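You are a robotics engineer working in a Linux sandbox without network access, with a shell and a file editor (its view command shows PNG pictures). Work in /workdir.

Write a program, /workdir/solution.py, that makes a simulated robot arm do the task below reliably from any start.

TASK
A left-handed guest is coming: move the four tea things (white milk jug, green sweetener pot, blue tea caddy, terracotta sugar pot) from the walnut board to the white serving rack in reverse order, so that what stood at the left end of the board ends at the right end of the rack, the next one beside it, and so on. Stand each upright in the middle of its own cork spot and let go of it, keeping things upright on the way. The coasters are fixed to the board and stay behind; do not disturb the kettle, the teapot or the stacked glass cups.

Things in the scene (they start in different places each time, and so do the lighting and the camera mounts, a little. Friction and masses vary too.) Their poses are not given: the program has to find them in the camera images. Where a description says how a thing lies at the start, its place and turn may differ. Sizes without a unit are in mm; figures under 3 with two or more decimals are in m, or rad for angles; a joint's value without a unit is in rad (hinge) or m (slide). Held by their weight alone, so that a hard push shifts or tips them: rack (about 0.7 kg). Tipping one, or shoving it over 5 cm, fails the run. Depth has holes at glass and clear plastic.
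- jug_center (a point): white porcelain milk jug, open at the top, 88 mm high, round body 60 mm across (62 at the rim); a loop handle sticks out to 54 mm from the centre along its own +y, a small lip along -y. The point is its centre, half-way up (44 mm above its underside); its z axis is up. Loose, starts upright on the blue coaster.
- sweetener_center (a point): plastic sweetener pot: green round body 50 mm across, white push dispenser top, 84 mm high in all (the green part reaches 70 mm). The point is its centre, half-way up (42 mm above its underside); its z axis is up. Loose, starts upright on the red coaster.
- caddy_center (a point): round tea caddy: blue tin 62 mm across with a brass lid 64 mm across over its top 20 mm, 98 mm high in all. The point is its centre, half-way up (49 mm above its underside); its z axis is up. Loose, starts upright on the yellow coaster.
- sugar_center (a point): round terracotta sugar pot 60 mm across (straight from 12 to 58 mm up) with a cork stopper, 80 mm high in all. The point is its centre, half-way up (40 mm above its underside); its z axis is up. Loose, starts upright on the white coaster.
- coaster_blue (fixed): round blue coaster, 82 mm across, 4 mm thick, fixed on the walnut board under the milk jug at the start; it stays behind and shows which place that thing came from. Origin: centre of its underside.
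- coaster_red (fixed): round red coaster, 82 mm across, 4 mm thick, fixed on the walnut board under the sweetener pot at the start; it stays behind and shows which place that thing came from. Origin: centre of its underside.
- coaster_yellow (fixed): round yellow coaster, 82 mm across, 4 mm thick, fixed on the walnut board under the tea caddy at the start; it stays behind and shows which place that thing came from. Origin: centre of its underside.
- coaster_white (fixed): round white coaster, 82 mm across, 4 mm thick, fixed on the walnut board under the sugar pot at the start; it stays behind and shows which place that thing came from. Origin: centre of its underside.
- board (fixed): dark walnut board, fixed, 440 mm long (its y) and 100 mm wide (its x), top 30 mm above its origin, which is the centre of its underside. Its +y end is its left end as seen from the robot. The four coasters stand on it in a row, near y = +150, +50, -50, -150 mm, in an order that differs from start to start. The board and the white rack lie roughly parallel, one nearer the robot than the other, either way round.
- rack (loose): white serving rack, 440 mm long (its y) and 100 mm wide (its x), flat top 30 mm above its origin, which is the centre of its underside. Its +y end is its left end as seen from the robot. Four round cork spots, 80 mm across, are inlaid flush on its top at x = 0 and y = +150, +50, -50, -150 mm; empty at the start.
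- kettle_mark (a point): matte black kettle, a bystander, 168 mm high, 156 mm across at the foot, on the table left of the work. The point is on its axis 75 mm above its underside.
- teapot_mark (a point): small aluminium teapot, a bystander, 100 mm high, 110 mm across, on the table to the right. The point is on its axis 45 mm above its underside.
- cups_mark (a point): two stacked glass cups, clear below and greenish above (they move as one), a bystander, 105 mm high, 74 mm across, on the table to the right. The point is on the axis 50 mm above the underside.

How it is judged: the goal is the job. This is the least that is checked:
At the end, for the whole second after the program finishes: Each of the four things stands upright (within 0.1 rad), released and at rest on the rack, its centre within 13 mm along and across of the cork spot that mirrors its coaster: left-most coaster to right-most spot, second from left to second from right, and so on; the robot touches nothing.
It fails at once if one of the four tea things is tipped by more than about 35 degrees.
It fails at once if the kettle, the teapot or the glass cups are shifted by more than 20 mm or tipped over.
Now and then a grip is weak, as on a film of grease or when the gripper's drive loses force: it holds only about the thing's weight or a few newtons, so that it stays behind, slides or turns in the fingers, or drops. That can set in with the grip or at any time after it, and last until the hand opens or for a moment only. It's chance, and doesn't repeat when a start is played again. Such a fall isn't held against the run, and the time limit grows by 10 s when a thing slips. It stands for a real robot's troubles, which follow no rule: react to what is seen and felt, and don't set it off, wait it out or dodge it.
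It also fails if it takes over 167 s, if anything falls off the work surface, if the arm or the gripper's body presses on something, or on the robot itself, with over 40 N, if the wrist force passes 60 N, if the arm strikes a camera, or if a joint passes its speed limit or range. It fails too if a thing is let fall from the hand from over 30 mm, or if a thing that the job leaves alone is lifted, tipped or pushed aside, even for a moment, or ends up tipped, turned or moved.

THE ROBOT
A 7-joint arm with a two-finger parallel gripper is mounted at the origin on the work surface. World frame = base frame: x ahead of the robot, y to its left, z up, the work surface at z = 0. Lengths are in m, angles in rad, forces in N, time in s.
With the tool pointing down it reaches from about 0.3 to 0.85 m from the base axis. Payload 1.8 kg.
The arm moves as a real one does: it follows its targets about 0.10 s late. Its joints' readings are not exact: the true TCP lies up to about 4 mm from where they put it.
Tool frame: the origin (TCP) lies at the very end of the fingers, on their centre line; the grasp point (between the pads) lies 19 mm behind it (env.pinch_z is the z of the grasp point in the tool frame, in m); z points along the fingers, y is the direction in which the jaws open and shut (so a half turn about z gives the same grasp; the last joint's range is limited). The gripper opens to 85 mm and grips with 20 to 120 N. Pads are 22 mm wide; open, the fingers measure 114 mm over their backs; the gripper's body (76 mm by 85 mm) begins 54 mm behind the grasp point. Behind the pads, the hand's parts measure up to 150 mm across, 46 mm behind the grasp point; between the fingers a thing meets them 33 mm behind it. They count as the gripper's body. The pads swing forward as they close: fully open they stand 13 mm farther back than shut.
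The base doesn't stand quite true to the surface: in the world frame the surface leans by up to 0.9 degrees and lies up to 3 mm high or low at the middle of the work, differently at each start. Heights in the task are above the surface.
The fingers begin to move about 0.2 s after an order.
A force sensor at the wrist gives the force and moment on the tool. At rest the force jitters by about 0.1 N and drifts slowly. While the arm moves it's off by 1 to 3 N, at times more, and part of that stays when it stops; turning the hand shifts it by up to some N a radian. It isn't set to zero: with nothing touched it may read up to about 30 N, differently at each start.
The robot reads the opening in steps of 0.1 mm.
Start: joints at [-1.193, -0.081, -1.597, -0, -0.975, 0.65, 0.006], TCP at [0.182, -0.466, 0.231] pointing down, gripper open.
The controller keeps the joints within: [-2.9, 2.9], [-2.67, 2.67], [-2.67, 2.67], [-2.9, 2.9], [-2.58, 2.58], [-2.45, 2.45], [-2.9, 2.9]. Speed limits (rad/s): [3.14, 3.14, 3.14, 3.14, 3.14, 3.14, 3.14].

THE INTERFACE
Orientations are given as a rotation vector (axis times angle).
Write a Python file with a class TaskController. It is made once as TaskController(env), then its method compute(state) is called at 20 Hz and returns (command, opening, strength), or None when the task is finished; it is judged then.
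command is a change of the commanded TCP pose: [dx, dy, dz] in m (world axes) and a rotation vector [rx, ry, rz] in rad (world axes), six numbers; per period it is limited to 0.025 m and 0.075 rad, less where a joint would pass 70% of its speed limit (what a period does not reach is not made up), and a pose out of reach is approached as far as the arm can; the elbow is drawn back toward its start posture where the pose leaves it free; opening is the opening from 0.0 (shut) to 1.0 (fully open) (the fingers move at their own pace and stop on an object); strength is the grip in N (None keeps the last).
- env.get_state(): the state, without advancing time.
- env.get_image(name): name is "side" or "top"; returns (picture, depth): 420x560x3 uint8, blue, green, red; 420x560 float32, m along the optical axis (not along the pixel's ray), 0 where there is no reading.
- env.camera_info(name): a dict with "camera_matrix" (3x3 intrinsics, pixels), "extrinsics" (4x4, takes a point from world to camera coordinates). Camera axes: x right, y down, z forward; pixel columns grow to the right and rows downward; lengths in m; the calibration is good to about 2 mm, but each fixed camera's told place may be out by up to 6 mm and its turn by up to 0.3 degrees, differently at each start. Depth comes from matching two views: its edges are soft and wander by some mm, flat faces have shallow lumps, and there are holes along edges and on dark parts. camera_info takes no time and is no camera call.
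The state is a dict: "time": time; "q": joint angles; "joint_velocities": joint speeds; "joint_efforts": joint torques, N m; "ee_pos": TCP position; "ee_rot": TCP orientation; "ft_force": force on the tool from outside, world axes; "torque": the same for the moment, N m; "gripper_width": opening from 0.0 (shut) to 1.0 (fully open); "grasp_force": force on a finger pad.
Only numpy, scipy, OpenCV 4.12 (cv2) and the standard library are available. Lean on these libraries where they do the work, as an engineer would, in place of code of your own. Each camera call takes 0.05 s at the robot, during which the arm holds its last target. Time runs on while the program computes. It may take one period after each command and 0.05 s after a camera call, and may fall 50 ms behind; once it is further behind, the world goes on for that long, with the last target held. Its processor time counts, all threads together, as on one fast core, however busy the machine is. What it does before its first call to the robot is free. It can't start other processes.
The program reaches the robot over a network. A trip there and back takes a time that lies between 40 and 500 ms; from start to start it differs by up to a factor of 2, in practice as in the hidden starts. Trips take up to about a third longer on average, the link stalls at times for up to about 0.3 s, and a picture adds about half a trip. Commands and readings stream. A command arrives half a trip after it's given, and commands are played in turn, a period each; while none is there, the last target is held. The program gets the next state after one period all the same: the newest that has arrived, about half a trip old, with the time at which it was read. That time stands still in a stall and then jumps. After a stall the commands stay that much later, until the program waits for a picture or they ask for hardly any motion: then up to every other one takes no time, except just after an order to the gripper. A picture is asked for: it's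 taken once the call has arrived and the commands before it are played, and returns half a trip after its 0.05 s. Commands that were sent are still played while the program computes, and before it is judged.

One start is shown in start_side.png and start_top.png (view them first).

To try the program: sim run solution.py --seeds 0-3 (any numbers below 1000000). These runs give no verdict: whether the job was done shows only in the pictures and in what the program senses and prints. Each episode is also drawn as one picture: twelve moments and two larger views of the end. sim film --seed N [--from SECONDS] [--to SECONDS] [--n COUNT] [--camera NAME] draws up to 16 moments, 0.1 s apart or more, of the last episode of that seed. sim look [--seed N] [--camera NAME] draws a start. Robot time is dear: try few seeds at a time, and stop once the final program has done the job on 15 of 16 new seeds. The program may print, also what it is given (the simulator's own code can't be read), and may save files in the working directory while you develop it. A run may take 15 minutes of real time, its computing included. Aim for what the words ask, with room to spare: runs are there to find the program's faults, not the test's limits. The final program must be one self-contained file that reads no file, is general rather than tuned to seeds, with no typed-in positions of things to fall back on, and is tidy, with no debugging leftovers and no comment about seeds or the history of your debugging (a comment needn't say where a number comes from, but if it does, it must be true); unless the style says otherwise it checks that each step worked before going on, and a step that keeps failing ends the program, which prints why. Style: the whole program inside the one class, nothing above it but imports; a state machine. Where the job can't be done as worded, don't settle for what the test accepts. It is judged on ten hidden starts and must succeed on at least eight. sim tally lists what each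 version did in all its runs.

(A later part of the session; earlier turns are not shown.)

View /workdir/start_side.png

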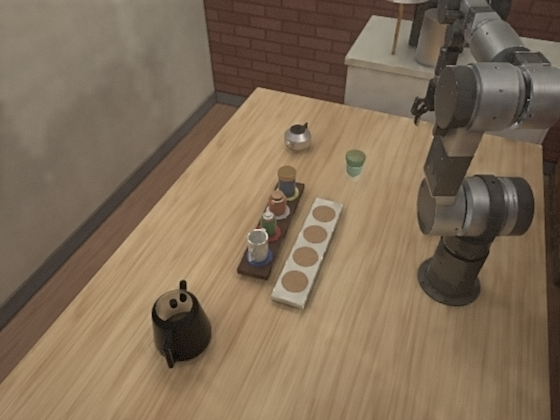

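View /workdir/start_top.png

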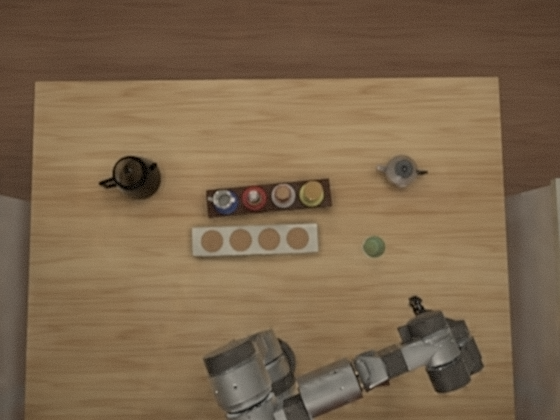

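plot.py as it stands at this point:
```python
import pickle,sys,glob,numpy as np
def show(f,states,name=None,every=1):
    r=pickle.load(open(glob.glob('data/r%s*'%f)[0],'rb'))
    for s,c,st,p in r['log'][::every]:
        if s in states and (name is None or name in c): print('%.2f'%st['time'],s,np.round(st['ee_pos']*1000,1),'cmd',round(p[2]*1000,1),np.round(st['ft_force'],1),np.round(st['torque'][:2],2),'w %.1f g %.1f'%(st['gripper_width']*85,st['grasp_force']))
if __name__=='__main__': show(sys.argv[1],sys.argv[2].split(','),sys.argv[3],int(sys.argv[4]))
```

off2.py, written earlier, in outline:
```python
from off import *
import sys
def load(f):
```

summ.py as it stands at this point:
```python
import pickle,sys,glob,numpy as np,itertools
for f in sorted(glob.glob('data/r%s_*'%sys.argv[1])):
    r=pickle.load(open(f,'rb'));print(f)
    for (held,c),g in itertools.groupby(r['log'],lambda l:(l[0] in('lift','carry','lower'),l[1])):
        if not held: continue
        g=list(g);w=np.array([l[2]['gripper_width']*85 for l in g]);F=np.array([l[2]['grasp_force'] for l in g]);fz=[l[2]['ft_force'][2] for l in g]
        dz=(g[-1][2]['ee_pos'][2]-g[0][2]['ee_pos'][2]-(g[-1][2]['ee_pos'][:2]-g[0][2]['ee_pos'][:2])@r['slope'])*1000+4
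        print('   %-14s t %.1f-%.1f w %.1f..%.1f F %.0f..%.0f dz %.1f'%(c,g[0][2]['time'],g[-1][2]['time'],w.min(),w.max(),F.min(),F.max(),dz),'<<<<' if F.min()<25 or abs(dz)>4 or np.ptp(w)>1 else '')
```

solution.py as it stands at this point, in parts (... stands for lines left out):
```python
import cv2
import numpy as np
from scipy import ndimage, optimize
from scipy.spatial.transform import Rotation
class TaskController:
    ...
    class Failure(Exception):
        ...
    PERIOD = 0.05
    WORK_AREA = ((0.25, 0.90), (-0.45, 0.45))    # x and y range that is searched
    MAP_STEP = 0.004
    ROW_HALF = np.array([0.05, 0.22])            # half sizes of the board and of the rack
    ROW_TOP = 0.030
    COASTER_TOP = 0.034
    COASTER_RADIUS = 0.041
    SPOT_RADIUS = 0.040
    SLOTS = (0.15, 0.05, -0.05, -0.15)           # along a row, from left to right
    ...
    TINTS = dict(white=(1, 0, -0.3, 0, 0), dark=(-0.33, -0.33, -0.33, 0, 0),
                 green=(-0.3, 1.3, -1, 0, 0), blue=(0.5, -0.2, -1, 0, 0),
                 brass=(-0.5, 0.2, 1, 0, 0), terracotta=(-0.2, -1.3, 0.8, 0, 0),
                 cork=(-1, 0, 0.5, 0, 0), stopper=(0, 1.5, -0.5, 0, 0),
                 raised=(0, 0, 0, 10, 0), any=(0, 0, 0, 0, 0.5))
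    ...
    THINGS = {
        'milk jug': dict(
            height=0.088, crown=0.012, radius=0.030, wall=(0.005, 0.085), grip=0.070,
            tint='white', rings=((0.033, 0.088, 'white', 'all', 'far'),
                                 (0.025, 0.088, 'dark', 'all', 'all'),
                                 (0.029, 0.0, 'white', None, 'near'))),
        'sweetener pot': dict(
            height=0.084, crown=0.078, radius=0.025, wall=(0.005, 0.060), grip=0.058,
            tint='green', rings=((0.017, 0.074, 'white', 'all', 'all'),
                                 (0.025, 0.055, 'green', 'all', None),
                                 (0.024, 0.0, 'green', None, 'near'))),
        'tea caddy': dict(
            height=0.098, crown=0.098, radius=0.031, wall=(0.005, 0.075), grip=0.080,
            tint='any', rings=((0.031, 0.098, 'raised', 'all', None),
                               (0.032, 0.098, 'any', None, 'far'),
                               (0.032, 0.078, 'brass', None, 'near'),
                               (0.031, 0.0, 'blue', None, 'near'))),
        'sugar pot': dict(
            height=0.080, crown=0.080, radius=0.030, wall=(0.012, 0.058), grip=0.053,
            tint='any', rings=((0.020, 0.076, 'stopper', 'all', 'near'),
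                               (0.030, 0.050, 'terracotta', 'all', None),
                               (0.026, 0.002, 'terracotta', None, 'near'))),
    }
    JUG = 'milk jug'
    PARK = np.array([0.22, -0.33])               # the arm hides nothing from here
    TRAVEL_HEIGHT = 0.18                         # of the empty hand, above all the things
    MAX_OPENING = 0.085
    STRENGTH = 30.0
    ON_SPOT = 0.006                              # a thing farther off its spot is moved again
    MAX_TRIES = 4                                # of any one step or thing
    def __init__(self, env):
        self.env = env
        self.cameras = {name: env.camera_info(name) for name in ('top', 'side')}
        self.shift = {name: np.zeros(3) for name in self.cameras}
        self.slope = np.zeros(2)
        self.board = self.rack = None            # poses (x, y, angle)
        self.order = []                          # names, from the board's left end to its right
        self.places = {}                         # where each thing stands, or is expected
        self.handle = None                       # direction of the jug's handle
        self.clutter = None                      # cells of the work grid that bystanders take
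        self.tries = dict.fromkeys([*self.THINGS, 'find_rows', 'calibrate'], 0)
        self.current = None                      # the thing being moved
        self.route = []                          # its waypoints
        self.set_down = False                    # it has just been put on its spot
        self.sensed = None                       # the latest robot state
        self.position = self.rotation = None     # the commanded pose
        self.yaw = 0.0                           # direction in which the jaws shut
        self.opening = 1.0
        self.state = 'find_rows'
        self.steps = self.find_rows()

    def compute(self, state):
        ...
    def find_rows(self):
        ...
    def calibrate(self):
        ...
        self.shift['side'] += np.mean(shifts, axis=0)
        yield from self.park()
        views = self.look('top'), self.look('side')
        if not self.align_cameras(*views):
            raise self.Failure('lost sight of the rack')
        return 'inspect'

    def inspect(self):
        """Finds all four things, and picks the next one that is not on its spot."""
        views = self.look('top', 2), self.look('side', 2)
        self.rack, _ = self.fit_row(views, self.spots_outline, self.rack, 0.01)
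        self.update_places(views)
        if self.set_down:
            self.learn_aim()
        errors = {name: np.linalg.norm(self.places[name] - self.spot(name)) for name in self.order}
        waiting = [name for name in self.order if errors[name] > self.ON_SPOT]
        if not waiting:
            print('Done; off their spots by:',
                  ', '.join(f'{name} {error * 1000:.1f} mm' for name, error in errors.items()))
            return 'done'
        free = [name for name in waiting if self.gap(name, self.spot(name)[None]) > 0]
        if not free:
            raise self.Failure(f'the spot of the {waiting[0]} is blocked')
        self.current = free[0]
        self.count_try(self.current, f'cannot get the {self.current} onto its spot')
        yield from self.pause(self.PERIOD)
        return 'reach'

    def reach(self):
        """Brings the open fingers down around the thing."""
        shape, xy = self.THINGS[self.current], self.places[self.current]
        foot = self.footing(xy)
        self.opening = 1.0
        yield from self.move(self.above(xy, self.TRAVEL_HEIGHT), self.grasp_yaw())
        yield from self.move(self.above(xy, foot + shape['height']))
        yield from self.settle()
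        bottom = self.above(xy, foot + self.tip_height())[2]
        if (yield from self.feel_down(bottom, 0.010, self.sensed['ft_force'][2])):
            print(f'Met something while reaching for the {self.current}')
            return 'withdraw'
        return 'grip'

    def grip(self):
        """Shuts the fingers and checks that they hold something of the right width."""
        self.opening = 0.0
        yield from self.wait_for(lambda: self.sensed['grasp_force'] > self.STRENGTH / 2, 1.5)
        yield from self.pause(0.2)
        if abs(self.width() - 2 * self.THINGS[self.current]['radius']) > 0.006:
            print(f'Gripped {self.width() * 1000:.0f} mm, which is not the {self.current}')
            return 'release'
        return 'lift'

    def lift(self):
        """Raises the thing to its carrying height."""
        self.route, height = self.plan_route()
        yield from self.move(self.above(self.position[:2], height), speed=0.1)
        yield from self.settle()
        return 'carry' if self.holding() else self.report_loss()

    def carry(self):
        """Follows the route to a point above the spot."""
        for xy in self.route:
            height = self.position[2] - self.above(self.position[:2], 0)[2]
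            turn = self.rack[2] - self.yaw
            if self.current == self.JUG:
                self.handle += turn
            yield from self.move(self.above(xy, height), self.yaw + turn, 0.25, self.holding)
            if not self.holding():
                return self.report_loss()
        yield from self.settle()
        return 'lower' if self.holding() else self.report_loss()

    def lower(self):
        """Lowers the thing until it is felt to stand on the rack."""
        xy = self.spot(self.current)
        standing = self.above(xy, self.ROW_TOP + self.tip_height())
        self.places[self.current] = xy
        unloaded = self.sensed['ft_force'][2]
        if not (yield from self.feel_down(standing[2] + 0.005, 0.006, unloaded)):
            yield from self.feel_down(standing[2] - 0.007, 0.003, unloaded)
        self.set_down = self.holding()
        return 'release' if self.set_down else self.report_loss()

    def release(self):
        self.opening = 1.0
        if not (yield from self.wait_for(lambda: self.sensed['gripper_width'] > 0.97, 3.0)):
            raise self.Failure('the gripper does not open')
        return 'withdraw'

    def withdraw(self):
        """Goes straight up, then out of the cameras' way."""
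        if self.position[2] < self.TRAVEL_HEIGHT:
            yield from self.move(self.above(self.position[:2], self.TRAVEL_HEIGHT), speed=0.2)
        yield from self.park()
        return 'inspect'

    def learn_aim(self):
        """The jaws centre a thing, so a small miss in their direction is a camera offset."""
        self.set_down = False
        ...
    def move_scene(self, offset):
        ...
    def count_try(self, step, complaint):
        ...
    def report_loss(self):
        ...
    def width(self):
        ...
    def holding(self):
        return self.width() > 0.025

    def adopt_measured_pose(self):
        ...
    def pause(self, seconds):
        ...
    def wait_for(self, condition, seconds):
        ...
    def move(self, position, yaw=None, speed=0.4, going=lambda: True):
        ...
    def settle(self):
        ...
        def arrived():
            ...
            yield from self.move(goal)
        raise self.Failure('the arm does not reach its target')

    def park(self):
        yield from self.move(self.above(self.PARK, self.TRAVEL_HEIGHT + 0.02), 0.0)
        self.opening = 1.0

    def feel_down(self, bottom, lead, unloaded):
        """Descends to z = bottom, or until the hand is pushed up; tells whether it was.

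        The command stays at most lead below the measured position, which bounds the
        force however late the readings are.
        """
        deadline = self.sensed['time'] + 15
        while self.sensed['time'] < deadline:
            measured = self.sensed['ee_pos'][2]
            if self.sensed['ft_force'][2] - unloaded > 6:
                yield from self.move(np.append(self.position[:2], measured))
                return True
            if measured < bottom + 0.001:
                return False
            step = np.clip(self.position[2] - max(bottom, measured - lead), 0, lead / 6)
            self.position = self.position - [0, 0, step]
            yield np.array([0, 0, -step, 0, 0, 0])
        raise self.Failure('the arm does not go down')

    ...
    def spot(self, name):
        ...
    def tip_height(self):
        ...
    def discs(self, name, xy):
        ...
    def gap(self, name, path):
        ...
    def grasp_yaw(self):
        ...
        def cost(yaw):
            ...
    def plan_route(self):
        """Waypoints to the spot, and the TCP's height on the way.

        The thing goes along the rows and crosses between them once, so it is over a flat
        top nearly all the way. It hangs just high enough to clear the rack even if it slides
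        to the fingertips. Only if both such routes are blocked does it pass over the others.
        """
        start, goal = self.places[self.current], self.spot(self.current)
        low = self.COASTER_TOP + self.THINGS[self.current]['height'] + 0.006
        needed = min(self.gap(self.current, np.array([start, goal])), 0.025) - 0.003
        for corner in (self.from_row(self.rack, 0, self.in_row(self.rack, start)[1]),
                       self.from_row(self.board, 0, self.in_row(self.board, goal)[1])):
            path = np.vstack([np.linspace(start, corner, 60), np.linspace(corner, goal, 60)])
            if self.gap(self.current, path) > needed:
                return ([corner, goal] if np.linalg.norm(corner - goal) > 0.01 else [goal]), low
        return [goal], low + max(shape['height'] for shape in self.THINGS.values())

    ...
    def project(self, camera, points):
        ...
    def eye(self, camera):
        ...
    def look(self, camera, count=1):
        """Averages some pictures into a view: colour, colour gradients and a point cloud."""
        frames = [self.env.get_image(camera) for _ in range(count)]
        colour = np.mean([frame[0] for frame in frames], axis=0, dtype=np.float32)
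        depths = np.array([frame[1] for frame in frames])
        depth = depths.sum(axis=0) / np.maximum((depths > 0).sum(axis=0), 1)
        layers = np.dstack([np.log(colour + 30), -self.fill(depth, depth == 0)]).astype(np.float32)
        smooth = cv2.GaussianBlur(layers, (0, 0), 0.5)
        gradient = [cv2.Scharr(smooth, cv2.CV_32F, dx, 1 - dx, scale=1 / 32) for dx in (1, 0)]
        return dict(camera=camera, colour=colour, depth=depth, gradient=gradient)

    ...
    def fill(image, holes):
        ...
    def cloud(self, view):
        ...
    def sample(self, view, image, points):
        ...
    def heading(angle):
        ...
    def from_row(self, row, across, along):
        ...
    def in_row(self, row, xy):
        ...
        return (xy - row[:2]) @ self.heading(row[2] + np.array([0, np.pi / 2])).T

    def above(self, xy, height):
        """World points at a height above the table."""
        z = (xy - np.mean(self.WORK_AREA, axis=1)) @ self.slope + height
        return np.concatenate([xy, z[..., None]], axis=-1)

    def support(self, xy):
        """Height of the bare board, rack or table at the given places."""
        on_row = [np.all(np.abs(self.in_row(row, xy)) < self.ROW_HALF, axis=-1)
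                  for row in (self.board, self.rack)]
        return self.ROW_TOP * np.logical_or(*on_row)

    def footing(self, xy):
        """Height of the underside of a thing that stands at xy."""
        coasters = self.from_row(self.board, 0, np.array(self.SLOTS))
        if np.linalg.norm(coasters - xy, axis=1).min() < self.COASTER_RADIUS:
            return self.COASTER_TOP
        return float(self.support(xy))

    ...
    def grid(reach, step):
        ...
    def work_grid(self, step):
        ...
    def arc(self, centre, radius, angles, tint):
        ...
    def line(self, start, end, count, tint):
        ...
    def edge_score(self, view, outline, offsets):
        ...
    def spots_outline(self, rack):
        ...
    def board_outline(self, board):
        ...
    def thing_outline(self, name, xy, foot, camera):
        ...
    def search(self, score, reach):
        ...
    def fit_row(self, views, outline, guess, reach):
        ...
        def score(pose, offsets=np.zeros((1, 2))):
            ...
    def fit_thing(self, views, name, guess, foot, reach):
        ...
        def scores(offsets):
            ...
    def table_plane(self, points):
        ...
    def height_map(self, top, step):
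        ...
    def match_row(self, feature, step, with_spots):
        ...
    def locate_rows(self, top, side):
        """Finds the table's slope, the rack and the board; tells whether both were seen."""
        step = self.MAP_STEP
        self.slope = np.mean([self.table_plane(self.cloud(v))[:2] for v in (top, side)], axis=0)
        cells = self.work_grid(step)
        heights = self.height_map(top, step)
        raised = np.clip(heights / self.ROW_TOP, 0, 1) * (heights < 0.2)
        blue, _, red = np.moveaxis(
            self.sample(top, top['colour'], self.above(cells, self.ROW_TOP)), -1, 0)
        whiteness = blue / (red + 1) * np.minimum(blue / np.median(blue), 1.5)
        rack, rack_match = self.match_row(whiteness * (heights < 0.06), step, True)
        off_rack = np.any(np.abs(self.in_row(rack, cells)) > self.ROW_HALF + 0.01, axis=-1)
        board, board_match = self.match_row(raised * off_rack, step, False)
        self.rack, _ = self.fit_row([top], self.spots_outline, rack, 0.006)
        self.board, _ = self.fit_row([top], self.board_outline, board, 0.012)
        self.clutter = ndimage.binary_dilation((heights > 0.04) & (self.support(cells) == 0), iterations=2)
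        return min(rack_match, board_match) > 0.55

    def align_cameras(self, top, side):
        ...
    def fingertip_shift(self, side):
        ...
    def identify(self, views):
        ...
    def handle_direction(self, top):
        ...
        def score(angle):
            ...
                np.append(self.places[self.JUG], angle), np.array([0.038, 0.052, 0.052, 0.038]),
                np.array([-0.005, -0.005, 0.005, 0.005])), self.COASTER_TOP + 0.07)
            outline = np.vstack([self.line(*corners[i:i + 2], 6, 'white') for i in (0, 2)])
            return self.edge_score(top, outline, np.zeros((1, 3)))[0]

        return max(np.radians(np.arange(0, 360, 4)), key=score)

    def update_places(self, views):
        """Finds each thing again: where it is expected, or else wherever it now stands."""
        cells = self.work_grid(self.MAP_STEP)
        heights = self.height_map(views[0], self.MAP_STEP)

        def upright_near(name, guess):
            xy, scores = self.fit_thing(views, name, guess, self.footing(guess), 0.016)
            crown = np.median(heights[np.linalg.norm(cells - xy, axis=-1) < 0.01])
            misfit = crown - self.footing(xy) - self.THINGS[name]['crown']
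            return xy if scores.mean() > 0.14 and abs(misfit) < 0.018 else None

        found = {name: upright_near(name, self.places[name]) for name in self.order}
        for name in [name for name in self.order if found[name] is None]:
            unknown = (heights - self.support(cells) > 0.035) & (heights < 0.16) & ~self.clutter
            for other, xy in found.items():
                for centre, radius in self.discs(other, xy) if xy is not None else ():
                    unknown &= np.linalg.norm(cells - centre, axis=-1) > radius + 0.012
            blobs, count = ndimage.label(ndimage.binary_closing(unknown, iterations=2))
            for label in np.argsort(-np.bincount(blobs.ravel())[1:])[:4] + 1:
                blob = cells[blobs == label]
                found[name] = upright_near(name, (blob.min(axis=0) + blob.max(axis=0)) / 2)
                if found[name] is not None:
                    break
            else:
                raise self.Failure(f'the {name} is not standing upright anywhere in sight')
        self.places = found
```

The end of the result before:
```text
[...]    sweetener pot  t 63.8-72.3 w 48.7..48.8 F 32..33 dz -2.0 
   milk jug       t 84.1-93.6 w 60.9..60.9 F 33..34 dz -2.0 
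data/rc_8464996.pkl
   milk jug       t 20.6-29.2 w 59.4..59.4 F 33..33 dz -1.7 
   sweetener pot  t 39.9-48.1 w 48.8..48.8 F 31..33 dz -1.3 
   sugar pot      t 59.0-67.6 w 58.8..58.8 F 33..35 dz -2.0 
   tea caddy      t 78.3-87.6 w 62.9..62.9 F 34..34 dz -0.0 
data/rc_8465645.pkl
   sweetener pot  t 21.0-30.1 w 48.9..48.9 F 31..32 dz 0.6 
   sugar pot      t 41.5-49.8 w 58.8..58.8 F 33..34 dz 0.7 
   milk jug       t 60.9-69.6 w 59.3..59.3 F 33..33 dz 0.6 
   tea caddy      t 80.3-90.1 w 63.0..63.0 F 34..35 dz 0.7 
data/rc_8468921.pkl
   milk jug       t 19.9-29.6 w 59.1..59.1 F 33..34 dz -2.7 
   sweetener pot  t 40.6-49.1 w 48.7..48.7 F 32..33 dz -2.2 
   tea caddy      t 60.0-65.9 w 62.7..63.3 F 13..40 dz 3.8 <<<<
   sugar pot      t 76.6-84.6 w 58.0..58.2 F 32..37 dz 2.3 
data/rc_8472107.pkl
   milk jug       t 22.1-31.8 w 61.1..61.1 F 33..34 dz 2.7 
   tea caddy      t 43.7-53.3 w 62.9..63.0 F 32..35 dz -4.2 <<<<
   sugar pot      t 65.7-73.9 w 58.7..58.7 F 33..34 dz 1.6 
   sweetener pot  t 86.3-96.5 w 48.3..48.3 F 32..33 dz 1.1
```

```bash
cd /workdir; python3 plot.py c_8397906 lift,carry,lower,release jug 2; echo; python3 plot.py c_8468921 lift,carry,lower,release caddy 2; echo;  python3 plot.py c_8472107 lower caddy 4
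```

```text
36.51 lift [672.4 -59.7  85.6] cmd 85.4 [-0.9 -3.3 -8.1] [-0.09 -0.2 ] w 61.2 g 33.2
36.61 lift [672.2 -59.6  85.1] cmd 87.1 [-0.3 -3.2 -9.8] [-0.02 -0.24] w 62.0 g 7.6
36.69 lift [672.1 -59.5  85.1] cmd 92.0 [-1.  -3.  -9.3] [ 0.01 -0.15] w 62.0 g 7.6
36.80 lift [672.1 -59.5  85.1] cmd 99.8 [-0.7 -3.1 -9.7] [ 0.02 -0.17] w 62.0 g 7.4
36.90 lift [671.6 -59.5  85.1] cmd 109.0 [-0.2 -3.  -9.7] [ 0.01 -0.26] w 62.0 g 7.4
37.01 lift [668.3 -58.9  85.8] cmd 117.8 [ -0.4  -2.5 -11.2] [ 0.02 -0.18] w 62.0 g 7.2
37.09 lift [667.2 -58.7  92.7] cmd 124.3 [ -0.5  -2.3 -10.4] [ 0.1  -0.07] w 61.2 g 2.3
37.21 lift [671.1 -59.1 108.1] cmd 127.5 [ -0.9  -3.  -12.3] [-0.01 -0.15] w 59.3 g 34.5
37.31 lift [672.1 -59.2 118.8] cmd 128.0 [ -0.2  -2.6 -11.2] [ 0.06 -0.15] w 59.3 g 34.5
37.41 lift [672.1 -59.2 125.2] cmd 128.0 [ -0.9  -2.2 -11.2] [ 0.02 -0.14] w 59.3 g 34.5
37.50 carry [672.  -59.1 127.7] cmd 128.0 [ -0.4  -2.9 -11.5] [ 0.04 -0.15] w 59.3 g 34.5
37.59 carry [671.6 -59.1 127.7] cmd 128.0 [ -0.4  -3.1 -11.4] [ 0.04 -0.14] w 59.3 g 34.5
37.59 carry [671.6 -59.1 127.7] cmd 128.0 [ -0.4  -3.1 -11.4] [ 0.04 -0.14] w 59.3 g 34.5
37.81 carry [671.4 -59.1 127.7] cmd 127.9 [ -0.3  -2.8 -11.6] [ 0.05 -0.14] w 59.3 g 34.5
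37.91 carry [671.3 -59.1 127.5] cmd 127.7 [ -0.5  -2.9 -11.4] [ 0.04 -0.12] w 59.3 g 34.5
38.01 carry [671.1 -59.1 128.7] cmd 127.6 [ -0.   -2.9 -11.7] [ 0.03 -0.16] w 59.3 g 34.5
38.11 carry [668.1 -58.9 131.5] cmd 127.4 [  1.1  -3.5 -11.1] [ 0.01 -0.29] w 59.3 g 34.5
38.21 carry [654.9 -57.6 130.6] cmd 127.3 [  0.1  -2.5 -11.7] [ 0.02 -0.19] w 59.3 g 34.5
38.30 carry [637.8 -56.1 130.5] cmd 127.3 [ -1.6  -3.3 -12.4] [ 0.02 -0.19] w 59.3 g 34.5
38.41 carry [614.1 -53.9 131.5] cmd 127.2 [ -0.2  -3.2 -11.7] [ 0.04 -0.15] w 59.3 g 34.5
38.50 carry [592.3 -51.8 132.1] cmd 127.2 [ -1.2  -2.4 -12. ] [ 0.03 -0.1 ] w 59.3 g 34.5
38.60 carry [570.6 -49.8 132.5] cmd 127.2 [ -0.9  -1.8 -11.2] [ 0.05 -0.07] w 59.3 g 34.5
38.70 carry [553.9 -48.3 132.8] cmd 127.1 [ -1.8  -2.7 -11.8] [ 0.04 -0.05] w 59.3 g 34.5
38.80 carry [543.9 -47.4 132.8] cmd 126.8 [ -1.4  -2.  -12.2] [ 0.04 -0.03] w 59.3 g 34.5
38.91 carry [540.2 -47.1 131. ] cmd 126.6 [ -0.9  -2.7 -11.6] [ 0.04 -0.11] w 59.3 g 34.5
39.00 carry [539.  -47.  129.3] cmd 126.5 [ -0.8  -1.9 -12.3] [ 0.07 -0.09] w 59.3 g 34.5
39.11 carry [539.2 -52.9 129.9] cmd 126.5 [  0.2  -1.7 -12.3] [ 0.15 -0.19] w 59.3 g 34.5
39.21 carry [537.  -68.4 129. ] cmd 126.5 [ -0.8  -1.9 -11.4] [ 0.1  -0.16] w 59.3 g 34.6
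39.30 carry [533.5 -86.8 126.9] cmd 126.5 [ -0.9  -3.3 -11.8] [-0.01 -0.13] w 59.3 g 34.5
39.41 carry [ 529.3 -104.4  124.1] cmd 126.5 [ -1.4  -3.6 -11.9] [-0.09 -0.08] w 59.3 g 34.5
39.51 carry [ 528.8 -111.4  124.3] cmd 126.5 [ -0.9  -3.9 -12.2] [-0.08 -0.1 ] w 59.3 g 34.5
39.61 carry [ 530.9 -111.7  125.6] cmd 126.5 [ -0.5  -2.5 -11.8] [ 0.06 -0.18] w 59.3 g 34.5
39.70 lower [ 531.4 -112.2  126.2] cmd 124.5 [ -0.7  -3.2 -11.7] [-0.   -0.14] w 59.3 g 34.5
39.81 lower [ 531.6 -112.   126.2] cmd 122.5 [ -0.8  -2.5 -11.6] [ 0.04 -0.16] w 59.3 g 34.5
39.91 lower [ 531.9 -112.1  126.3] cmd 120.5 [ -1.1  -2.7 -11.8] [ 0.03 -0.15] w 59.3 g 34.5
40.01 lower [ 532.4 -112.3  125.5] cmd 119.5 [ -1.   -3.  -11.7] [ 0.01 -0.15] w 59.3 g 34.6
40.10 lower [ 532.7 -112.2  124.5] cmd 118.5 [ -1.2  -2.5 -11.8] [ 0.07 -0.12] w 59.3 g 34.5
40.20 lower [ 534.5 -112.8  123.6] cmd 117.6 [ -0.3  -3.6 -11.4] [ 0.02 -0.18] w 59.3 g 34.6
40.31 lower [ 533.8 -112.5  121.5] cmd 115.8 [ -0.3  -2.4 -11.8] [ 0.03 -0.14] w 59.3 g 34.5
40.38 lower [ 532.9 -112.4  119.8] cmd 113.8 [ -0.4  -2.7 -12.2] [ 0.03 -0.13] w 59.3 g 34.5
40.50 lower [ 532.6 -112.3  118.2] cmd 112.2 [ -1.   -2.7 -12. ] [ 0.02 -0.16] w 59.3 g 34.5
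40.61 lower [ 532.8 -112.1  116.5] cmd 110.6 [ -0.6  -2.7 -11.6] [ 0.03 -0.16] w 59.3 g 34.5
40.70 lower [ 532.3 -112.   114.2] cmd 108.6 [ -0.9  -2.6 -11.8] [ 0.02 -0.13] w 59.3 g 34.6
40.81 lower [ 532.1 -111.8  112. ] cmd 106.6 [ -0.9  -2.4 -11.8] [ 0.02 -0.14] w 59.3 g 34.5
40.90 lower [ 532.5 -111.7  110.9] cmd 104.9 [ -0.4  -2.4 -11.7] [ 0.02 -0.14] w 59.3 g 34.5
41.01 lower [ 532.5 -111.6  108.8] cmd 103.2 [ -0.4  -2.7 -11.5] [ 0.03 -0.13] w 59.3 g 34.5
41.09 lower [ 532.3 -111.5  106.9] cmd 101.2 [ -0.5  -2.7 -11.8] [ 0.04 -0.11] w 59.3 g 34.5
41.21 lower [ 532.2 -111.5  104.7] cmd 99.2 [ -0.7  -3.1 -11.4] [ 0.02 -0.13] w 59.3 g 34.5
41.30 lower [ 532.5 -111.5  103.5] cmd 97.5 [ -0.5  -2.8 -11.5] [ 0.04 -0.15] w 59.3 g 34.5
41.40 lower [ 532.5 -111.6  101.5] cmd 95.5 [ -0.7  -2.6 -11.6] [ 0.03 -0.15] w 59.3 g 34.5
41.51 lower [ 532.3 -111.5   99.2] cmd 93.5 [ -0.4  -2.9 -11.7] [ 0.02 -0.12] w 59.3 g 34.5
41.61 lower [ 532.3 -111.5   97.3] cmd 91.5 [ -0.6  -2.7 -12. ] [ 0.04 -0.13] w 59.3 g 34.5
41.71 lower [ 532.5 -111.6   95.6] cmd 89.6 [ -0.6  -2.7 -11.6] [ 0.03 -0.14] w 59.3 g 34.5
41.81 lower [ 532.4 -111.5   93.6] cmd 87.8 [ -0.7  -3.  -12.1] [ 0.02 -0.12] w 59.3 g 34.5
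41.89 lower [ 532.3 -111.5   91.8] cmd 85.8 [ -1.   -2.8 -11.8] [ 0.04 -0.15] w 59.3 g 34.5
42.00 lower [ 532.3 -111.5   89.7] cmd 84.8 [ -1.   -2.5 -11.6] [ 0.03 -0.14] w 59.3 g 34.5
42.11 lower [ 532.5 -111.6   88.7] cmd 84.8 [-1.6 -2.5 -6.6] [0.06 0.15] w 59.3 g 34.8
42.20 lower [ 532.7 -111.6   88.5] cmd 86.0 [-2.5 -1.4  3. ] [0.28 0.65] w 59.3 g 35.3
42.31 lower [ 532.8 -111.6   88.4] cmd 88.4 [-3.3 -0.9  7.3] [0.36 0.91] w 59.3 g 35.5
42.41 release [ 532.8 -111.6   88.4] cmd 88.6 [-3.3 -1.1  7.3] [0.35 0.92] w 59.3 g 35.5
42.51 release [ 532.8 -111.6   88.5] cmd 88.6 [-3.2 -1.1  7.3] [0.34 0.92] w 59.3 g 35.5
42.61 release [ 532.8 -111.6   88.4] cmd 88.6 [-3.2 -1.2  7.2] [0.35 0.93] w 59.3 g 35.5
42.71 release [ 532.8 -111.6   88.4] cmd 88.6 [-3.3 -1.2  7.2] [0.34 0.92] w 59.3 g 35.5
42.81 release [ 533.9 -111.9   87.6] cmd 88.6 [ 1.2 -3.7 -8.9] [-0.06 -0.29] w 62.7 g 0.0
42.91 release [ 531.9 -111.5   86.2] cmd 88.6 [-1.8 -2.9 -9.7] [ 0.03 -0.02] w 76.5 g 0.0

60.02 lift [632.4  86.7  94.4] cmd 95.1 [-0.9  1.1  7.2] [ 0.12 -0.08] w 63.0 g 34.0
60.13 lift [632.4  86.7  94.4] cmd 98.3 [-1.1  1.   6.9] [ 0.09 -0.09] w 63.0 g 34.0
60.23 lift [632.4  86.7  94.4] cmd 104.8 [-1.1  0.9  6.9] [ 0.08 -0.09] w 63.0 g 34.0
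60.33 lift [632.4  86.7  94.4] cmd 113.5 [-1.1  1.   7. ] [ 0.08 -0.1 ] w 63.0 g 34.0
60.42 lift [632.3  86.7  94.4] cmd 122.8 [0.1 1.3 6. ] [ 0.13 -0.28] w 63.0 g 33.9
60.53 lift [627.2  86.   97.8] cmd 130.6 [-2.1  1.7  2.5] [0.1  0.05] w 63.0 g 33.7
60.63 lift [630.5  86.5 110.2] cmd 135.5 [-1.3  1.1  3.7] [ 0.13 -0.08] w 63.2 g 19.4
60.73 lift [632.9  86.8 122.2] cmd 137.2 [-0.9  1.3  4.2] [ 0.11 -0.08] w 63.3 g 13.0
60.83 lift [632.7  86.8 131.3] cmd 137.2 [-0.7  1.6  4.3] [ 0.14 -0.05] w 62.7 g 38.5
60.92 lift [632.5  86.7 135.7] cmd 137.2 [-1.5  1.3  4.4] [ 0.13 -0.05] w 62.7 g 38.5
61.02 carry [632.3  86.7 137.2] cmd 137.3 [-0.6  1.1  4.1] [ 0.12 -0.07] w 62.7 g 38.5
61.12 carry [631.7  86.6 136.8] cmd 137.3 [-0.9  1.3  3.7] [ 0.12 -0.06] w 62.7 g 38.5
61.23 carry [631.9  86.7 137.1] cmd 137.4 [-0.7  1.4  3.8] [ 0.12 -0.07] w 62.7 g 38.5
61.33 carry [631.4  86.6 137.5] cmd 137.5 [-0.8  1.1  3.1] [ 0.13 -0.07] w 62.7 g 38.5
61.42 carry [628.9  86.1 140.5] cmd 137.7 [0.4 1.5 5.3] [ 0.1  -0.18] w 62.7 g 38.5
61.53 carry [615.7  86.3 139.7] cmd 137.9 [-0.4  2.1  3.7] [ 0.13 -0.1 ] w 62.7 g 38.5
61.63 carry [597.7  86.7 139.8] cmd 138.1 [-1.4  1.   3.4] [ 0.1  -0.11] w 62.7 g 38.5
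61.73 carry [576.   87.5 140.9] cmd 138.3 [-0.6  1.8  3.8] [ 0.13 -0.09] w 62.7 g 38.5
61.83 carry [553.7  88.2 141.7] cmd 138.4 [-0.6  1.7  3.6] [ 0.12 -0.07] w 62.7 g 38.5
61.92 carry [530.   89.  142.5] cmd 138.4 [-1.8  0.5  3.4] [ 0.13 -0.03] w 62.7 g 38.5
62.03 carry [508.2  89.7 143.1] cmd 138.5 [-2.4  1.3  4. ] [0.12 0.01] w 62.7 g 38.5
62.13 carry [493.8  90.1 143.4] cmd 138.5 [-1.9  1.2  3.5] [0.13 0.01] w 62.7 g 38.5
62.23 carry [486.2  90.5 143.2] cmd 138.5 [-1.2  2.   4. ] [ 0.13 -0.01] w 62.7 g 38.5
62.32 carry [483.6  90.6 141.6] cmd 138.5 [-1.3  2.   3.6] [ 0.12 -0.04] w 62.7 g 38.5
62.43 carry [482.4  90.2 140. ] cmd 138.5 [-1.2  1.4  3.8] [ 0.13 -0.05] w 62.7 g 38.5
62.52 carry [482.4  85.9 139.1] cmd 138.5 [-0.4  3.   4. ] [ 0.26 -0.12] w 62.7 g 38.5
62.63 carry [480.5  71.9 138.1] cmd 138.5 [-0.8  0.9  3.2] [ 0.03 -0.03] w 62.7 g 38.5
62.73 lower [481.   67.5 138.5] cmd 137.5 [-1.   1.1  3.8] [ 0.08 -0.08] w 62.7 g 38.5
62.83 lower [481.1  67.4 138.6] cmd 135.5 [-1.1  1.4  3.8] [ 0.11 -0.06] w 62.7 g 38.5
62.93 lower [480.9  67.4 138.5] cmd 133.5 [-1.2  1.4  3.8] [ 0.12 -0.06] w 62.7 g 38.5
63.03 lower [480.7  67.4 137.9] cmd 131.9 [-1.1  1.6  4.5] [ 0.14 -0.09] w 62.7 g 38.5
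63.12 lower [479.9  67.2 136.4] cmd 130.4 [-0.7  1.8  4.1] [ 0.12 -0.05] w 62.7 g 38.5
63.23 lower [479.8  67.2 135. ] cmd 129.0 [-1.1  1.8  4. ] [ 0.13 -0.05] w 62.7 g 38.5
63.33 lower [481.   67.4 133.8] cmd 127.8 [-0.8  1.5  4.4] [ 0.13 -0.1 ] w 62.7 g 38.5
63.43 lower [481.   67.2 131.5] cmd 125.8 [-1.   1.6  4. ] [ 0.13 -0.07] w 62.7 g 38.5
63.52 lower [480.7  67.1 129.5] cmd 123.8 [-0.5  1.7  3.6] [ 0.13 -0.07] w 62.7 g 38.5
63.63 lower [481.1  67.1 128. ] cmd 122.0 [-0.7  1.4  4. ] [ 0.12 -0.06] w 62.7 g 38.5
63.73 lower [481.1  67.1 126.1] cmd 120.1 [-1.2  1.   4.1] [ 0.12 -0.06] w 62.7 g 38.5
63.83 lower [480.9  67.1 123.6] cmd 118.1 [-0.9  1.5  4. ] [ 0.11 -0.06] w 62.7 g 38.5
63.92 lower [480.9  67.1 122. ] cmd 116.1 [-1.1  1.1  3.8] [ 0.13 -0.08] w 62.7 g 38.5
64.03 lower [481.1  67.1 120.1] cmd 114.1 [-0.9  1.8  4.1] [ 0.14 -0.07] w 62.7 g 38.5
64.12 lower [481.1  67.1 118.2] cmd 112.2 [-0.8  1.8  4.3] [ 0.13 -0.07] w 62.7 g 38.5
64.22 lower [481.   67.1 116.3] cmd 110.3 [-1.2  1.5  4.1] [ 0.13 -0.07] w 62.7 g 38.5
64.33 lower [481.   67.1 114.1] cmd 108.3 [-1.   1.4  4.2] [ 0.12 -0.07] w 62.7 g 38.5
64.42 lower [481.1  67.1 112.2] cmd 106.3 [-1.   1.6  3.9] [ 0.14 -0.07] w 62.7 g 38.5
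64.53 lower [481.1  67.1 110.2] cmd 104.3 [-0.7  1.5  4. ] [ 0.11 -0.08] w 62.7 g 38.5
64.62 lower [481.1  67.1 108.5] cmd 102.5 [-1.1  1.5  4. ] [ 0.13 -0.08] w 62.7 g 38.5
64.72 lower [481.   67.1 106.5] cmd 100.5 [-0.5  1.8  4.1] [ 0.12 -0.07] w 62.7 g 38.5
64.83 lower [481.1  67.1 104.2] cmd 98.5 [-0.7  1.7  4.3] [ 0.13 -0.07] w 62.7 g 38.5
64.93 lower [481.   67.1 102.3] cmd 96.8 [-1.4  1.9  4.4] [ 0.13 -0.06] w 62.7 g 38.5
65.03 lower [481.2  67.2 100.5] cmd 96.8 [-1.1  1.8  4.3] [ 0.12 -0.08] w 62.7 g 38.5
65.12 lower [481.1  67.1  98.7] cmd 96.8 [-1.  2.  4.] [ 0.12 -0.07] w 62.7 g 38.5
65.22 lower [480.8  67.1  96.8] cmd 95.8 [-1.3  1.4  3.6] [ 0.12 -0.06] w 62.7 g 38.5
65.33 lower [480.8  67.1  96.6] cmd 94.8 [-1.2  1.4  3.9] [ 0.13 -0.05] w 62.7 g 38.5
65.42 lower [480.8  67.4  96.6] cmd 93.8 [-1.2  1.7  3.7] [ 0.13 -0.06] w 62.7 g 38.5
65.53 lower [481.5  67.4  96.3] cmd 93.3 [-1.   1.6  4.1] [ 0.14 -0.08] w 62.7 g 38.5
65.62 lower [481.6  67.5  95.6] cmd 92.6 [-1.5  1.4  7. ] [0.08 0.02] w 62.7 g 38.8
65.72 lower [481.9  67.7  95.5] cmd 93.6 [-2.5  2.6 14. ] [0.14 0.15] w 62.7 g 39.4
65.82 lower [481.9  67.7  95.4] cmd 95.4 [-3.2  2.8 16.5] [0.16 0.3 ] w 62.7 g 39.6
65.92 release [482.1  67.7  95.4] cmd 95.5 [-3.3  2.6 18.3] [0.11 0.29] w 62.7 g 39.8
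66.02 release [482.2  67.7  95.4] cmd 95.5 [-3.3  2.5 17.9] [0.08 0.26] w 62.7 g 39.8
66.12 release [482.2  67.7  95.4] cmd 95.5 [-3.2  2.6 18.2] [0.08 0.27] w 62.7 g 39.8
66.22 release [482.2  67.6  95.4] cmd 95.5 [-3.4  2.5 18. ] [0.1  0.28] w 62.7 g 39.8
66.33 release [482.7  67.6  94.6] cmd 95.5 [1.4 1.2 5.6] [ 0.12 -0.23] w 66.2 g 0.0
66.43 release [481.6  67.5  94.1] cmd 95.5 [-1.1  1.4  5.6] [ 0.13 -0.06] w 80.7 g 0.0

47.98 lower [685.2 -48.7 136.7] cmd 135.8 [-3.4 -3.4 -7.5] [-0.06  0.02] w 62.9 g 32.5
48.18 lower [685.6 -48.7 137. ] cmd 131.8 [-3.4 -3.  -7.4] [-0.03  0.03] w 62.9 g 32.5
48.37 lower [685.9 -48.6 136.7] cmd 130.7 [-3.7 -2.9 -7.3] [-0.02  0.02] w 62.9 g 32.5
48.58 lower [687.6 -48.8 134.5] cmd 128.5 [-3.8 -2.7 -7.1] [0.01 0.  ] w 62.9 g 32.5
48.77 lower [686.7 -49.3 132.2] cmd 126.2 [-4.5 -3.  -7.7] [-0.02  0.04] w 62.9 g 32.5
48.98 lower [685.8 -49.2 128.7] cmd 122.8 [-4.2 -2.9 -7.6] [0.   0.03] w 62.9 g 32.5
49.18 lower [686.  -49.2 126.4] cmd 120.4 [-3.8 -2.9 -7.5] [-0.01  0.01] w 62.9 g 32.5
49.38 lower [685.8 -49.2 122.9] cmd 116.9 [-4.1 -3.  -7.8] [-0.01  0.01] w 62.9 g 32.5
49.58 lower [685.9 -49.2 120.4] cmd 114.4 [-3.9 -2.9 -7.1] [-0.03  0.01] w 62.9 g 32.5
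49.78 lower [685.7 -49.2 116.7] cmd 110.7 [-3.9 -3.  -7.8] [-0.01  0.02] w 62.9 g 32.5
49.98 lower [685.7 -49.2 114.3] cmd 108.3 [-4.2 -2.9 -7.3] [-0.01  0.02] w 62.9 g 32.5
50.17 lower [685.8 -49.2 110.7] cmd 105.0 [-3.6 -2.8 -7.2] [-0.02  0.02] w 62.9 g 32.5
50.38 lower [685.7 -49.2 108.1] cmd 102.1 [-3.8 -2.9 -7.4] [-0.01  0.02] w 62.9 g 32.5
50.58 lower [686.  -49.2 105.2] cmd 99.4 [-3.8 -2.8 -7.5] [-0.03  0.02] w 62.9 g 32.5
50.78 lower [685.4 -49.2 101.6] cmd 95.6 [-3.9 -2.5 -7.5] [-0.01  0.03] w 62.9 g 32.5
50.98 lower [686.2 -49.2  99.9] cmd 95.1 [-3.6 -2.9 -7.7] [-0.02  0.01] w 62.9 g 32.5
51.18 lower [685.4 -49.2  95.3] cmd 94.6 [-3.8 -3.1 -7.7] [-0.01  0.02] w 62.9 g 32.5
51.38 lower [685.8 -49.2  95.3] cmd 92.6 [-3.7 -3.1 -7.6] [-0.02  0.02] w 62.9 g 32.5
51.58 lower [686.1 -49.2  95.2] cmd 92.1 [-4.  -2.9 -7.1] [-0.01  0.04] w 62.9 g 32.5
51.78 lower [685.5 -49.1  92.6] cmd 90.3 [-4.9 -2.3 -4.7] [0.02 0.11] w 62.9 g 32.9
51.98 lower [686.1 -49.2  92.6] cmd 89.6 [-4.3 -2.8 -5.7] [-0.03  0.04] w 62.9 g 32.7
52.18 lower [686.6 -49.3  91.4] cmd 88.6 [-4.2 -2.7 -1.9] [-0.03  0.07] w 63.0 g 32.5
52.38 lower [686.4 -49.3  89.9] cmd 86.9 [-3.8 -3.1 -2.5] [-0.03 -0.06] w 63.0 g 32.5
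52.58 lower [686.4 -49.3  89.2] cmd 86.2 [-3.5 -2.6 -2.1] [-0.03 -0.09] w 63.0 g 32.5
52.77 lower [686.2 -49.2  87. ] cmd 84.2 [-3.1 -2.8 -2.3] [-0.02 -0.21] w 63.0 g 32.5
52.98 lower [686.1 -49.2  86.6] cmd 83.6 [-3.1 -2.9 -2.3] [-0.04 -0.17] w 63.0 g 32.6
53.17 lower [686.1 -49.2  85.9] cmd 85.0 [-4.6 -2.7  3.9] [-0.01  0.1 ] w 63.0 g 32.9
```

```bash
cd /workdir; python3 - <<'E'
s=open('solution.py').read()
def sub(a,b,new):
    global s
    i=s.index(a); j=s.index(b,i) if b else len(s); s=s[:i]+new+s[j:]
sub("    def inspect(self)","    def reach(self)",'''    def inspect(self):
        """Finds all four things, and picks the next one that is not on its spot."""
        yield from self.pause(self.PERIOD)
        views = self.look('top', 2), self.look('side', 2)
        self.rack, _ = self.fit_row(views, self.spots_outline, self.rack, 0.01)
        missing = self.update_places(views)
        if missing:
            self.count_try('inspect', f'the {missing[0]} does not stand upright anywhere in sight')
            return 'inspect'
        self.tries['inspect'] = 0
        if self.delivered:
            self.learn_aim()
        errors = {name: np.linalg.norm(self.places[name] - self.spot(name)) for name in self.order}
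        waiting = [name for name in self.order if errors[name] > self.ON_SPOT]
        if not waiting:
            print('Done; off their spots by:',
                  ', '.join(f'{name} {error * 1000:.1f} mm' for name, error in errors.items()))
            return 'done'
        free = [name for name in waiting if self.gap(name, self.spot(name)[None]) > 0]
        if not free:
            raise self.Failure(f'the spot of the {waiting[0]} is blocked')
        self.current = free[0]
        self.count_try(self.current, f'cannot get the {self.current} onto its spot')
        return 'reach'

''')
sub("    def grip(self)","    def release(self)",'''    def grip(self):
        """Shuts the fingers and checks the width and the force of the grip."""
        self.opening = 0.0
        yield from self.wait_for(self.secure, 1.5)
        yield from self.pause(0.2)
        if not self.secure():
            print(f'No good grip on the {self.current}')
            return 'release'
        return 'lift'

    def lift(self):
        """Raises the thing to its carrying height."""
        self.route, self.carry_height = self.plan_route()
        yield from self.move(self.above(self.position[:2], self.carry_height), speed=0.1)
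        yield from self.settle()
        return 'carry'

    def carry(self):
        """Takes the thing along the next leg of its route, if the grip is still sound."""
        here = self.position[:2]
        if not self.secure():
            yield from self.settle()
            yield from self.pause(0.3)
            if not self.holding():
                return self.report_loss()
            on_a_row = self.support(here, -0.02) > 0
            if not self.secure() and on_a_row:
                print(f'The grip on the {self.current} is weak; setting it down')
                return 'lower'
        if self.current == self.JUG:
            self.handle += self.rack[2] - self.yaw
        target = self.above(self.route.pop(0), self.carry_height)
        yield from self.move(target, self.rack[2], speed=0.25, going=self.holding)
        if not self.holding():
            return self.report_loss()
        return 'carry' if self.route else 'lower'

    def lower(self):
        """Lowers the thing until it is felt to stand, however far it has slid in the fingers."""
        yield from self.settle()
        xy = self.places[self.current] = self.position[:2].copy()
        standing = self.above(xy, self.footing(xy) + self.tip_height())[2]
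        unloaded = self.sensed['ft_force'][2]
        if (yield from self.feel_down(standing + 0.005, 0.006, unloaded, self.holding)):
            yield from self.pause(0.3)
        yield from self.feel_down(standing - 0.007, 0.003, unloaded, self.holding)
        if not self.holding():
            return self.report_loss()
        self.delivered = self.secure() and not self.route
        return 'release'

''')
s=s.replace("self.set_down = False                    # it has just been put on its spot","self.carry_height = None\n        self.delivered = False                   # it has just been put on its spot").replace("self.set_down","self.delivered")
s=s.replace("'find_rows', 'calibrate'], 0)","'find_rows', 'calibrate', 'inspect'], 0)")
s=s.replace('''        return self.width() > 0.025
''','''        return self.width() > 0.01

    def secure(self):
        """Whether the fingers press firmly on the full width of the thing."""
        return (self.sensed['grasp_force'] > self.STRENGTH / 2
                and abs(self.width() - 2 * self.THINGS[self.current]['radius']) < 0.006)
''')
s=s.replace("def feel_down(self, bottom, lead, unloaded):","def feel_down(self, bottom, lead, unloaded, going=lambda: True):").replace("if measured < bottom + 0.001:","if measured < bottom + 0.001 or not going():")
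s=s.replace("['height'] + 0.006","['height'] + 0.01")
s=s.replace('''    def support(self, xy):
        """Height of the bare board, rack or table at the given places."""
        on_row = [np.all(np.abs(self.in_row(row, xy)) < self.ROW_HALF, axis=-1)''','''    def support(self, xy, margin=0.0):
        """Height of the bare table, or of the board and the rack grown by a margin."""
        on_row = [np.all(np.abs(self.in_row(row, xy)) < self.ROW_HALF + margin, axis=-1)''')
s=s.replace("return float(self.support(xy))","return float(self.support(xy, 0.012))")
s=s.replace("""        self.clutter = ndimage.binary_dilation((heights > 0.04) & (self.support(cells) == 0), iterations=2)
""","""        bystanders = (heights > 0.03) & (self.support(cells, 0.03) == 0)
        self.clutter = ndimage.binary_dilation(bystanders, iterations=4)
""")
s=s.replace("""        return dict(camera=camera, colour=colour, depth=depth, gradient=gradient)""","""        return dict(camera=camera, colour=colour, depth=depth, filled_depth=filled,
                    gradient=gradient)""")
s=s.replace("""        layers = np.dstack([np.log(colour + 30), -self.fill(depth, depth == 0)]).astype(np.float32)
        smooth = cv2.GaussianBlur(layers, (0, 0), 0.5)""","""        filled = self.fill(depth, depth == 0).astype(np.float32)
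        smooth = cv2.GaussianBlur(np.dstack([np.log(colour + 30), -filled]), (0, 0), 0.5)""")
s=s.replace("colour, colour gradients and a point cloud","colour, depth and their gradients")
sub("    def update_places(",None,'''    def wall_misfit(self, side, name, xy):
        """How far behind the upper wall of a thing standing at xy the side camera's depth is."""
        shape, toward = self.THINGS[name], self.eye('side')[:2] - xy
        angles = np.arctan2(toward[1], toward[0]) + np.linspace(-0.7, 0.7, 9)
        wall = self.above(xy + shape['radius'] * self.heading(angles),
                          self.footing(xy) + shape['wall'][1] - 0.01)
        expected = (wall - self.eye('side')) @ self.cameras['side']['extrinsics'][2, :3]
        return np.median(self.sample(side, side['filled_depth'], wall[None]) - expected)

    def find_upright(self, views, heights, name, guess, reach):
        """The place of the thing if both outline and depth show it upright near the guess."""
        xy, scores = self.fit_thing(views, name, guess, self.footing(guess), reach)
        middle = np.linalg.norm(self.work_grid(self.MAP_STEP) - xy, axis=-1) < 0.01
        if scores.mean() < 0.14 or not middle.any():
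            return None
        crown = np.median(heights[middle]) - self.footing(xy)
        upright = (abs(crown - self.THINGS[name]['crown']) < 0.018
                   and self.wall_misfit(views[1], name, xy) < 0.03)
        return xy if upright else None

    def strays(self, heights, known):
        """Centres of the largest raised patches that are neither bystanders nor known things."""
        cells = self.work_grid(self.MAP_STEP)
        raised = (heights - self.support(cells, 0.008) > 0.025) & (heights < 0.16) & ~self.clutter
        for name in known:
            for centre, radius in self.discs(name, self.places[name]):
                raised &= np.linalg.norm(cells - centre, axis=-1) > radius + 0.012
        groups, _ = ndimage.label(ndimage.binary_dilation(raised, iterations=3))
        largest = np.argsort(-np.bincount(groups[raised], minlength=1)[1:])[:4] + 1
        patches = [cells[raised & (groups == label)] for label in largest]
        return [(patch.min(axis=0) + patch.max(axis=0)) / 2 for patch in patches]

    def update_places(self, views):
        """Finds each thing where it is expected, or else elsewhere; returns those not found."""
        heights = self.height_map(views[0], self.MAP_STEP)
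        known = []

        def seek(name, guesses, reach):
            for guess in guesses:
                xy = self.find_upright(views, heights, name, guess, reach)
                if xy is not None:
                    self.places[name] = xy
                    known.append(name)
                    return

        for name in self.order:
            seek(name, [self.places[name]], 0.016)
        for name in self.order:
            if name not in known:
                seek(name, self.strays(heights, known), 0.024)
        return [name for name in self.order if name not in known]
''')
s=s.replace("""        xy, scores = self.fit_thing(views, name, guess, self.footing(guess), reach)
        middle""","""        xy, _ = self.fit_thing(views, name, guess, self.footing(guess), reach)
        xy, scores = self.fit_thing(views, name, xy, self.footing(xy), 0.006)
        middle""")
open('solution.py','w').write(s)
E
cat > marg.py <<'E'
from off2 import *
import itertools
res={}
for f in sum([sorted(glob.glob('data/r%s_*'%a)) for a in sys.argv[1:]],[]):
    r,c=load(f);P=[p for p in r['pics'] if p['state']=='inspect'];G=[P[i:i+4] for i in range(0,len(P),4)]
    print(f,'handle',round(np.degrees(P[0]['handle']-c.board[2])-90),'rows',np.round(c.in_row(P[0]['rack'],c.board[:2])*1000),round(np.degrees(c.board[2]-P[0]['rack'][2])),np.round(P[0]['shift']['side']*1000),np.round(P[-1]['shift']['side']*1000))
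    for k,g in enumerate(G):
        views=view(c,g[:2]),view(c,g[2:]);H=c.height_map(views[0],.004);cells=c.work_grid(.004)
        def meas(n,guess):
            xy,sc=c.fit_thing(views,n,guess,c.footing(guess),.016)
            return sc.mean(),np.median(H[np.linalg.norm(cells-xy,axis=-1)<.01])-c.footing(xy)-c.THINGS[n]['crown'],c.wall_misfit(views[1],n,xy)
        for i,n in enumerate(c.order):
            res.setdefault((n,'there'),[]).append(meas(n,c.places[n]))
            if k==0: res.setdefault((n,'empty spot'),[]).append(meas(n,c.spot(n)))
            if k==len(G)-1: res.setdefault((n,'empty coaster'),[]).append(meas(n,c.from_row(c.board,0,c.SLOTS[i])))
for k in sorted(res): a=np.array(res[k]);print(k,len(a),a.min(0).round(3),a.max(0).round(3))
E
python3 marg.py b c
```

```text
data/rb_8257217.pkl handle 8 rows [174. -73.] -8 [-1. -2.  2.] [-1. -2.  2.]
data/rb_8257225.pkl handle 21 rows [-184.  -50.] 6 [-1. -4.  3.] [-1. -4.  3.]
data/rc_8397776.pkl handle -19 rows [-161. -126.] 3 [ 1. -3.  3.] [-1. -3.  3.]
data/rc_8397782.pkl handle 9 rows [-156.  -14.] 5 [ 2. -6.  6.] [-2. -5.  6.]
data/rc_8397906.pkl handle -17 rows [135. -37.] 0 [10.  2.  2.] [9. 2. 2.]
data/rc_8397991.pkl handle -13 rows [182.  11.] -1 [ 1. -2.  2.] [-1. -2.  2.]
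data/rc_8464996.pkl handle -1 rows [136. -47.] 0 [ 2. -4.  4.] [ 1. -4.  4.]
data/rc_8465645.pkl handle 1 rows [-184.  -45.] -7 [ 3. -1.  2.] [ 3. -1.  2.]
data/rc_8468921.pkl handle -1 rows [149. 125.] 4 [ -2. -10.   7.] [ -4. -10.   7.]
data/rc_8472107.pkl handle -17 rows [-184.   96.] -2 [ 1.  5. -4.] [-1.  5. -4.]
('milk jug', 'empty coaster') 10 [ 0.108 -0.016  0.101] [ 0.137 -0.012  0.135]
('milk jug', 'empty spot') 10 [ 0.028 -0.014  0.095] [ 0.044 -0.009  0.129]
('milk jug', 'there') 50 [ 0.141 -0.011 -0.006] [0.442 0.008 0.022]
('sugar pot', 'empty coaster') 10 [ 0.083 -0.086  0.063] [ 0.135 -0.079  0.083]
('sugar pot', 'empty spot') 10 [ 0.115 -0.085  0.055] [ 0.161 -0.077  0.077]
('sugar pot', 'there') 50 [ 0.296 -0.009 -0.017] [0.489 0.004 0.015]
('sweetener pot', 'empty coaster') 10 [-0.019 -0.087  0.064] [ 0.033 -0.073  0.085]
('sweetener pot', 'empty spot') 10 [ 0.003 -0.087  0.066] [ 0.041 -0.075  0.096]
('sweetener pot', 'there') 50 [ 0.245 -0.012 -0.006] [0.511 0.003 0.018]
('tea caddy', 'empty coaster') 10 [ 0.069 -0.105  0.093] [ 0.148 -0.095  0.132]
('tea caddy', 'empty spot') 10 [ 0.072 -0.101  0.073] [ 0.1   -0.092  0.113]
('tea caddy', 'there') 50 [ 0.453 -0.013 -0.003] [0.585 0.005 0.018]
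```

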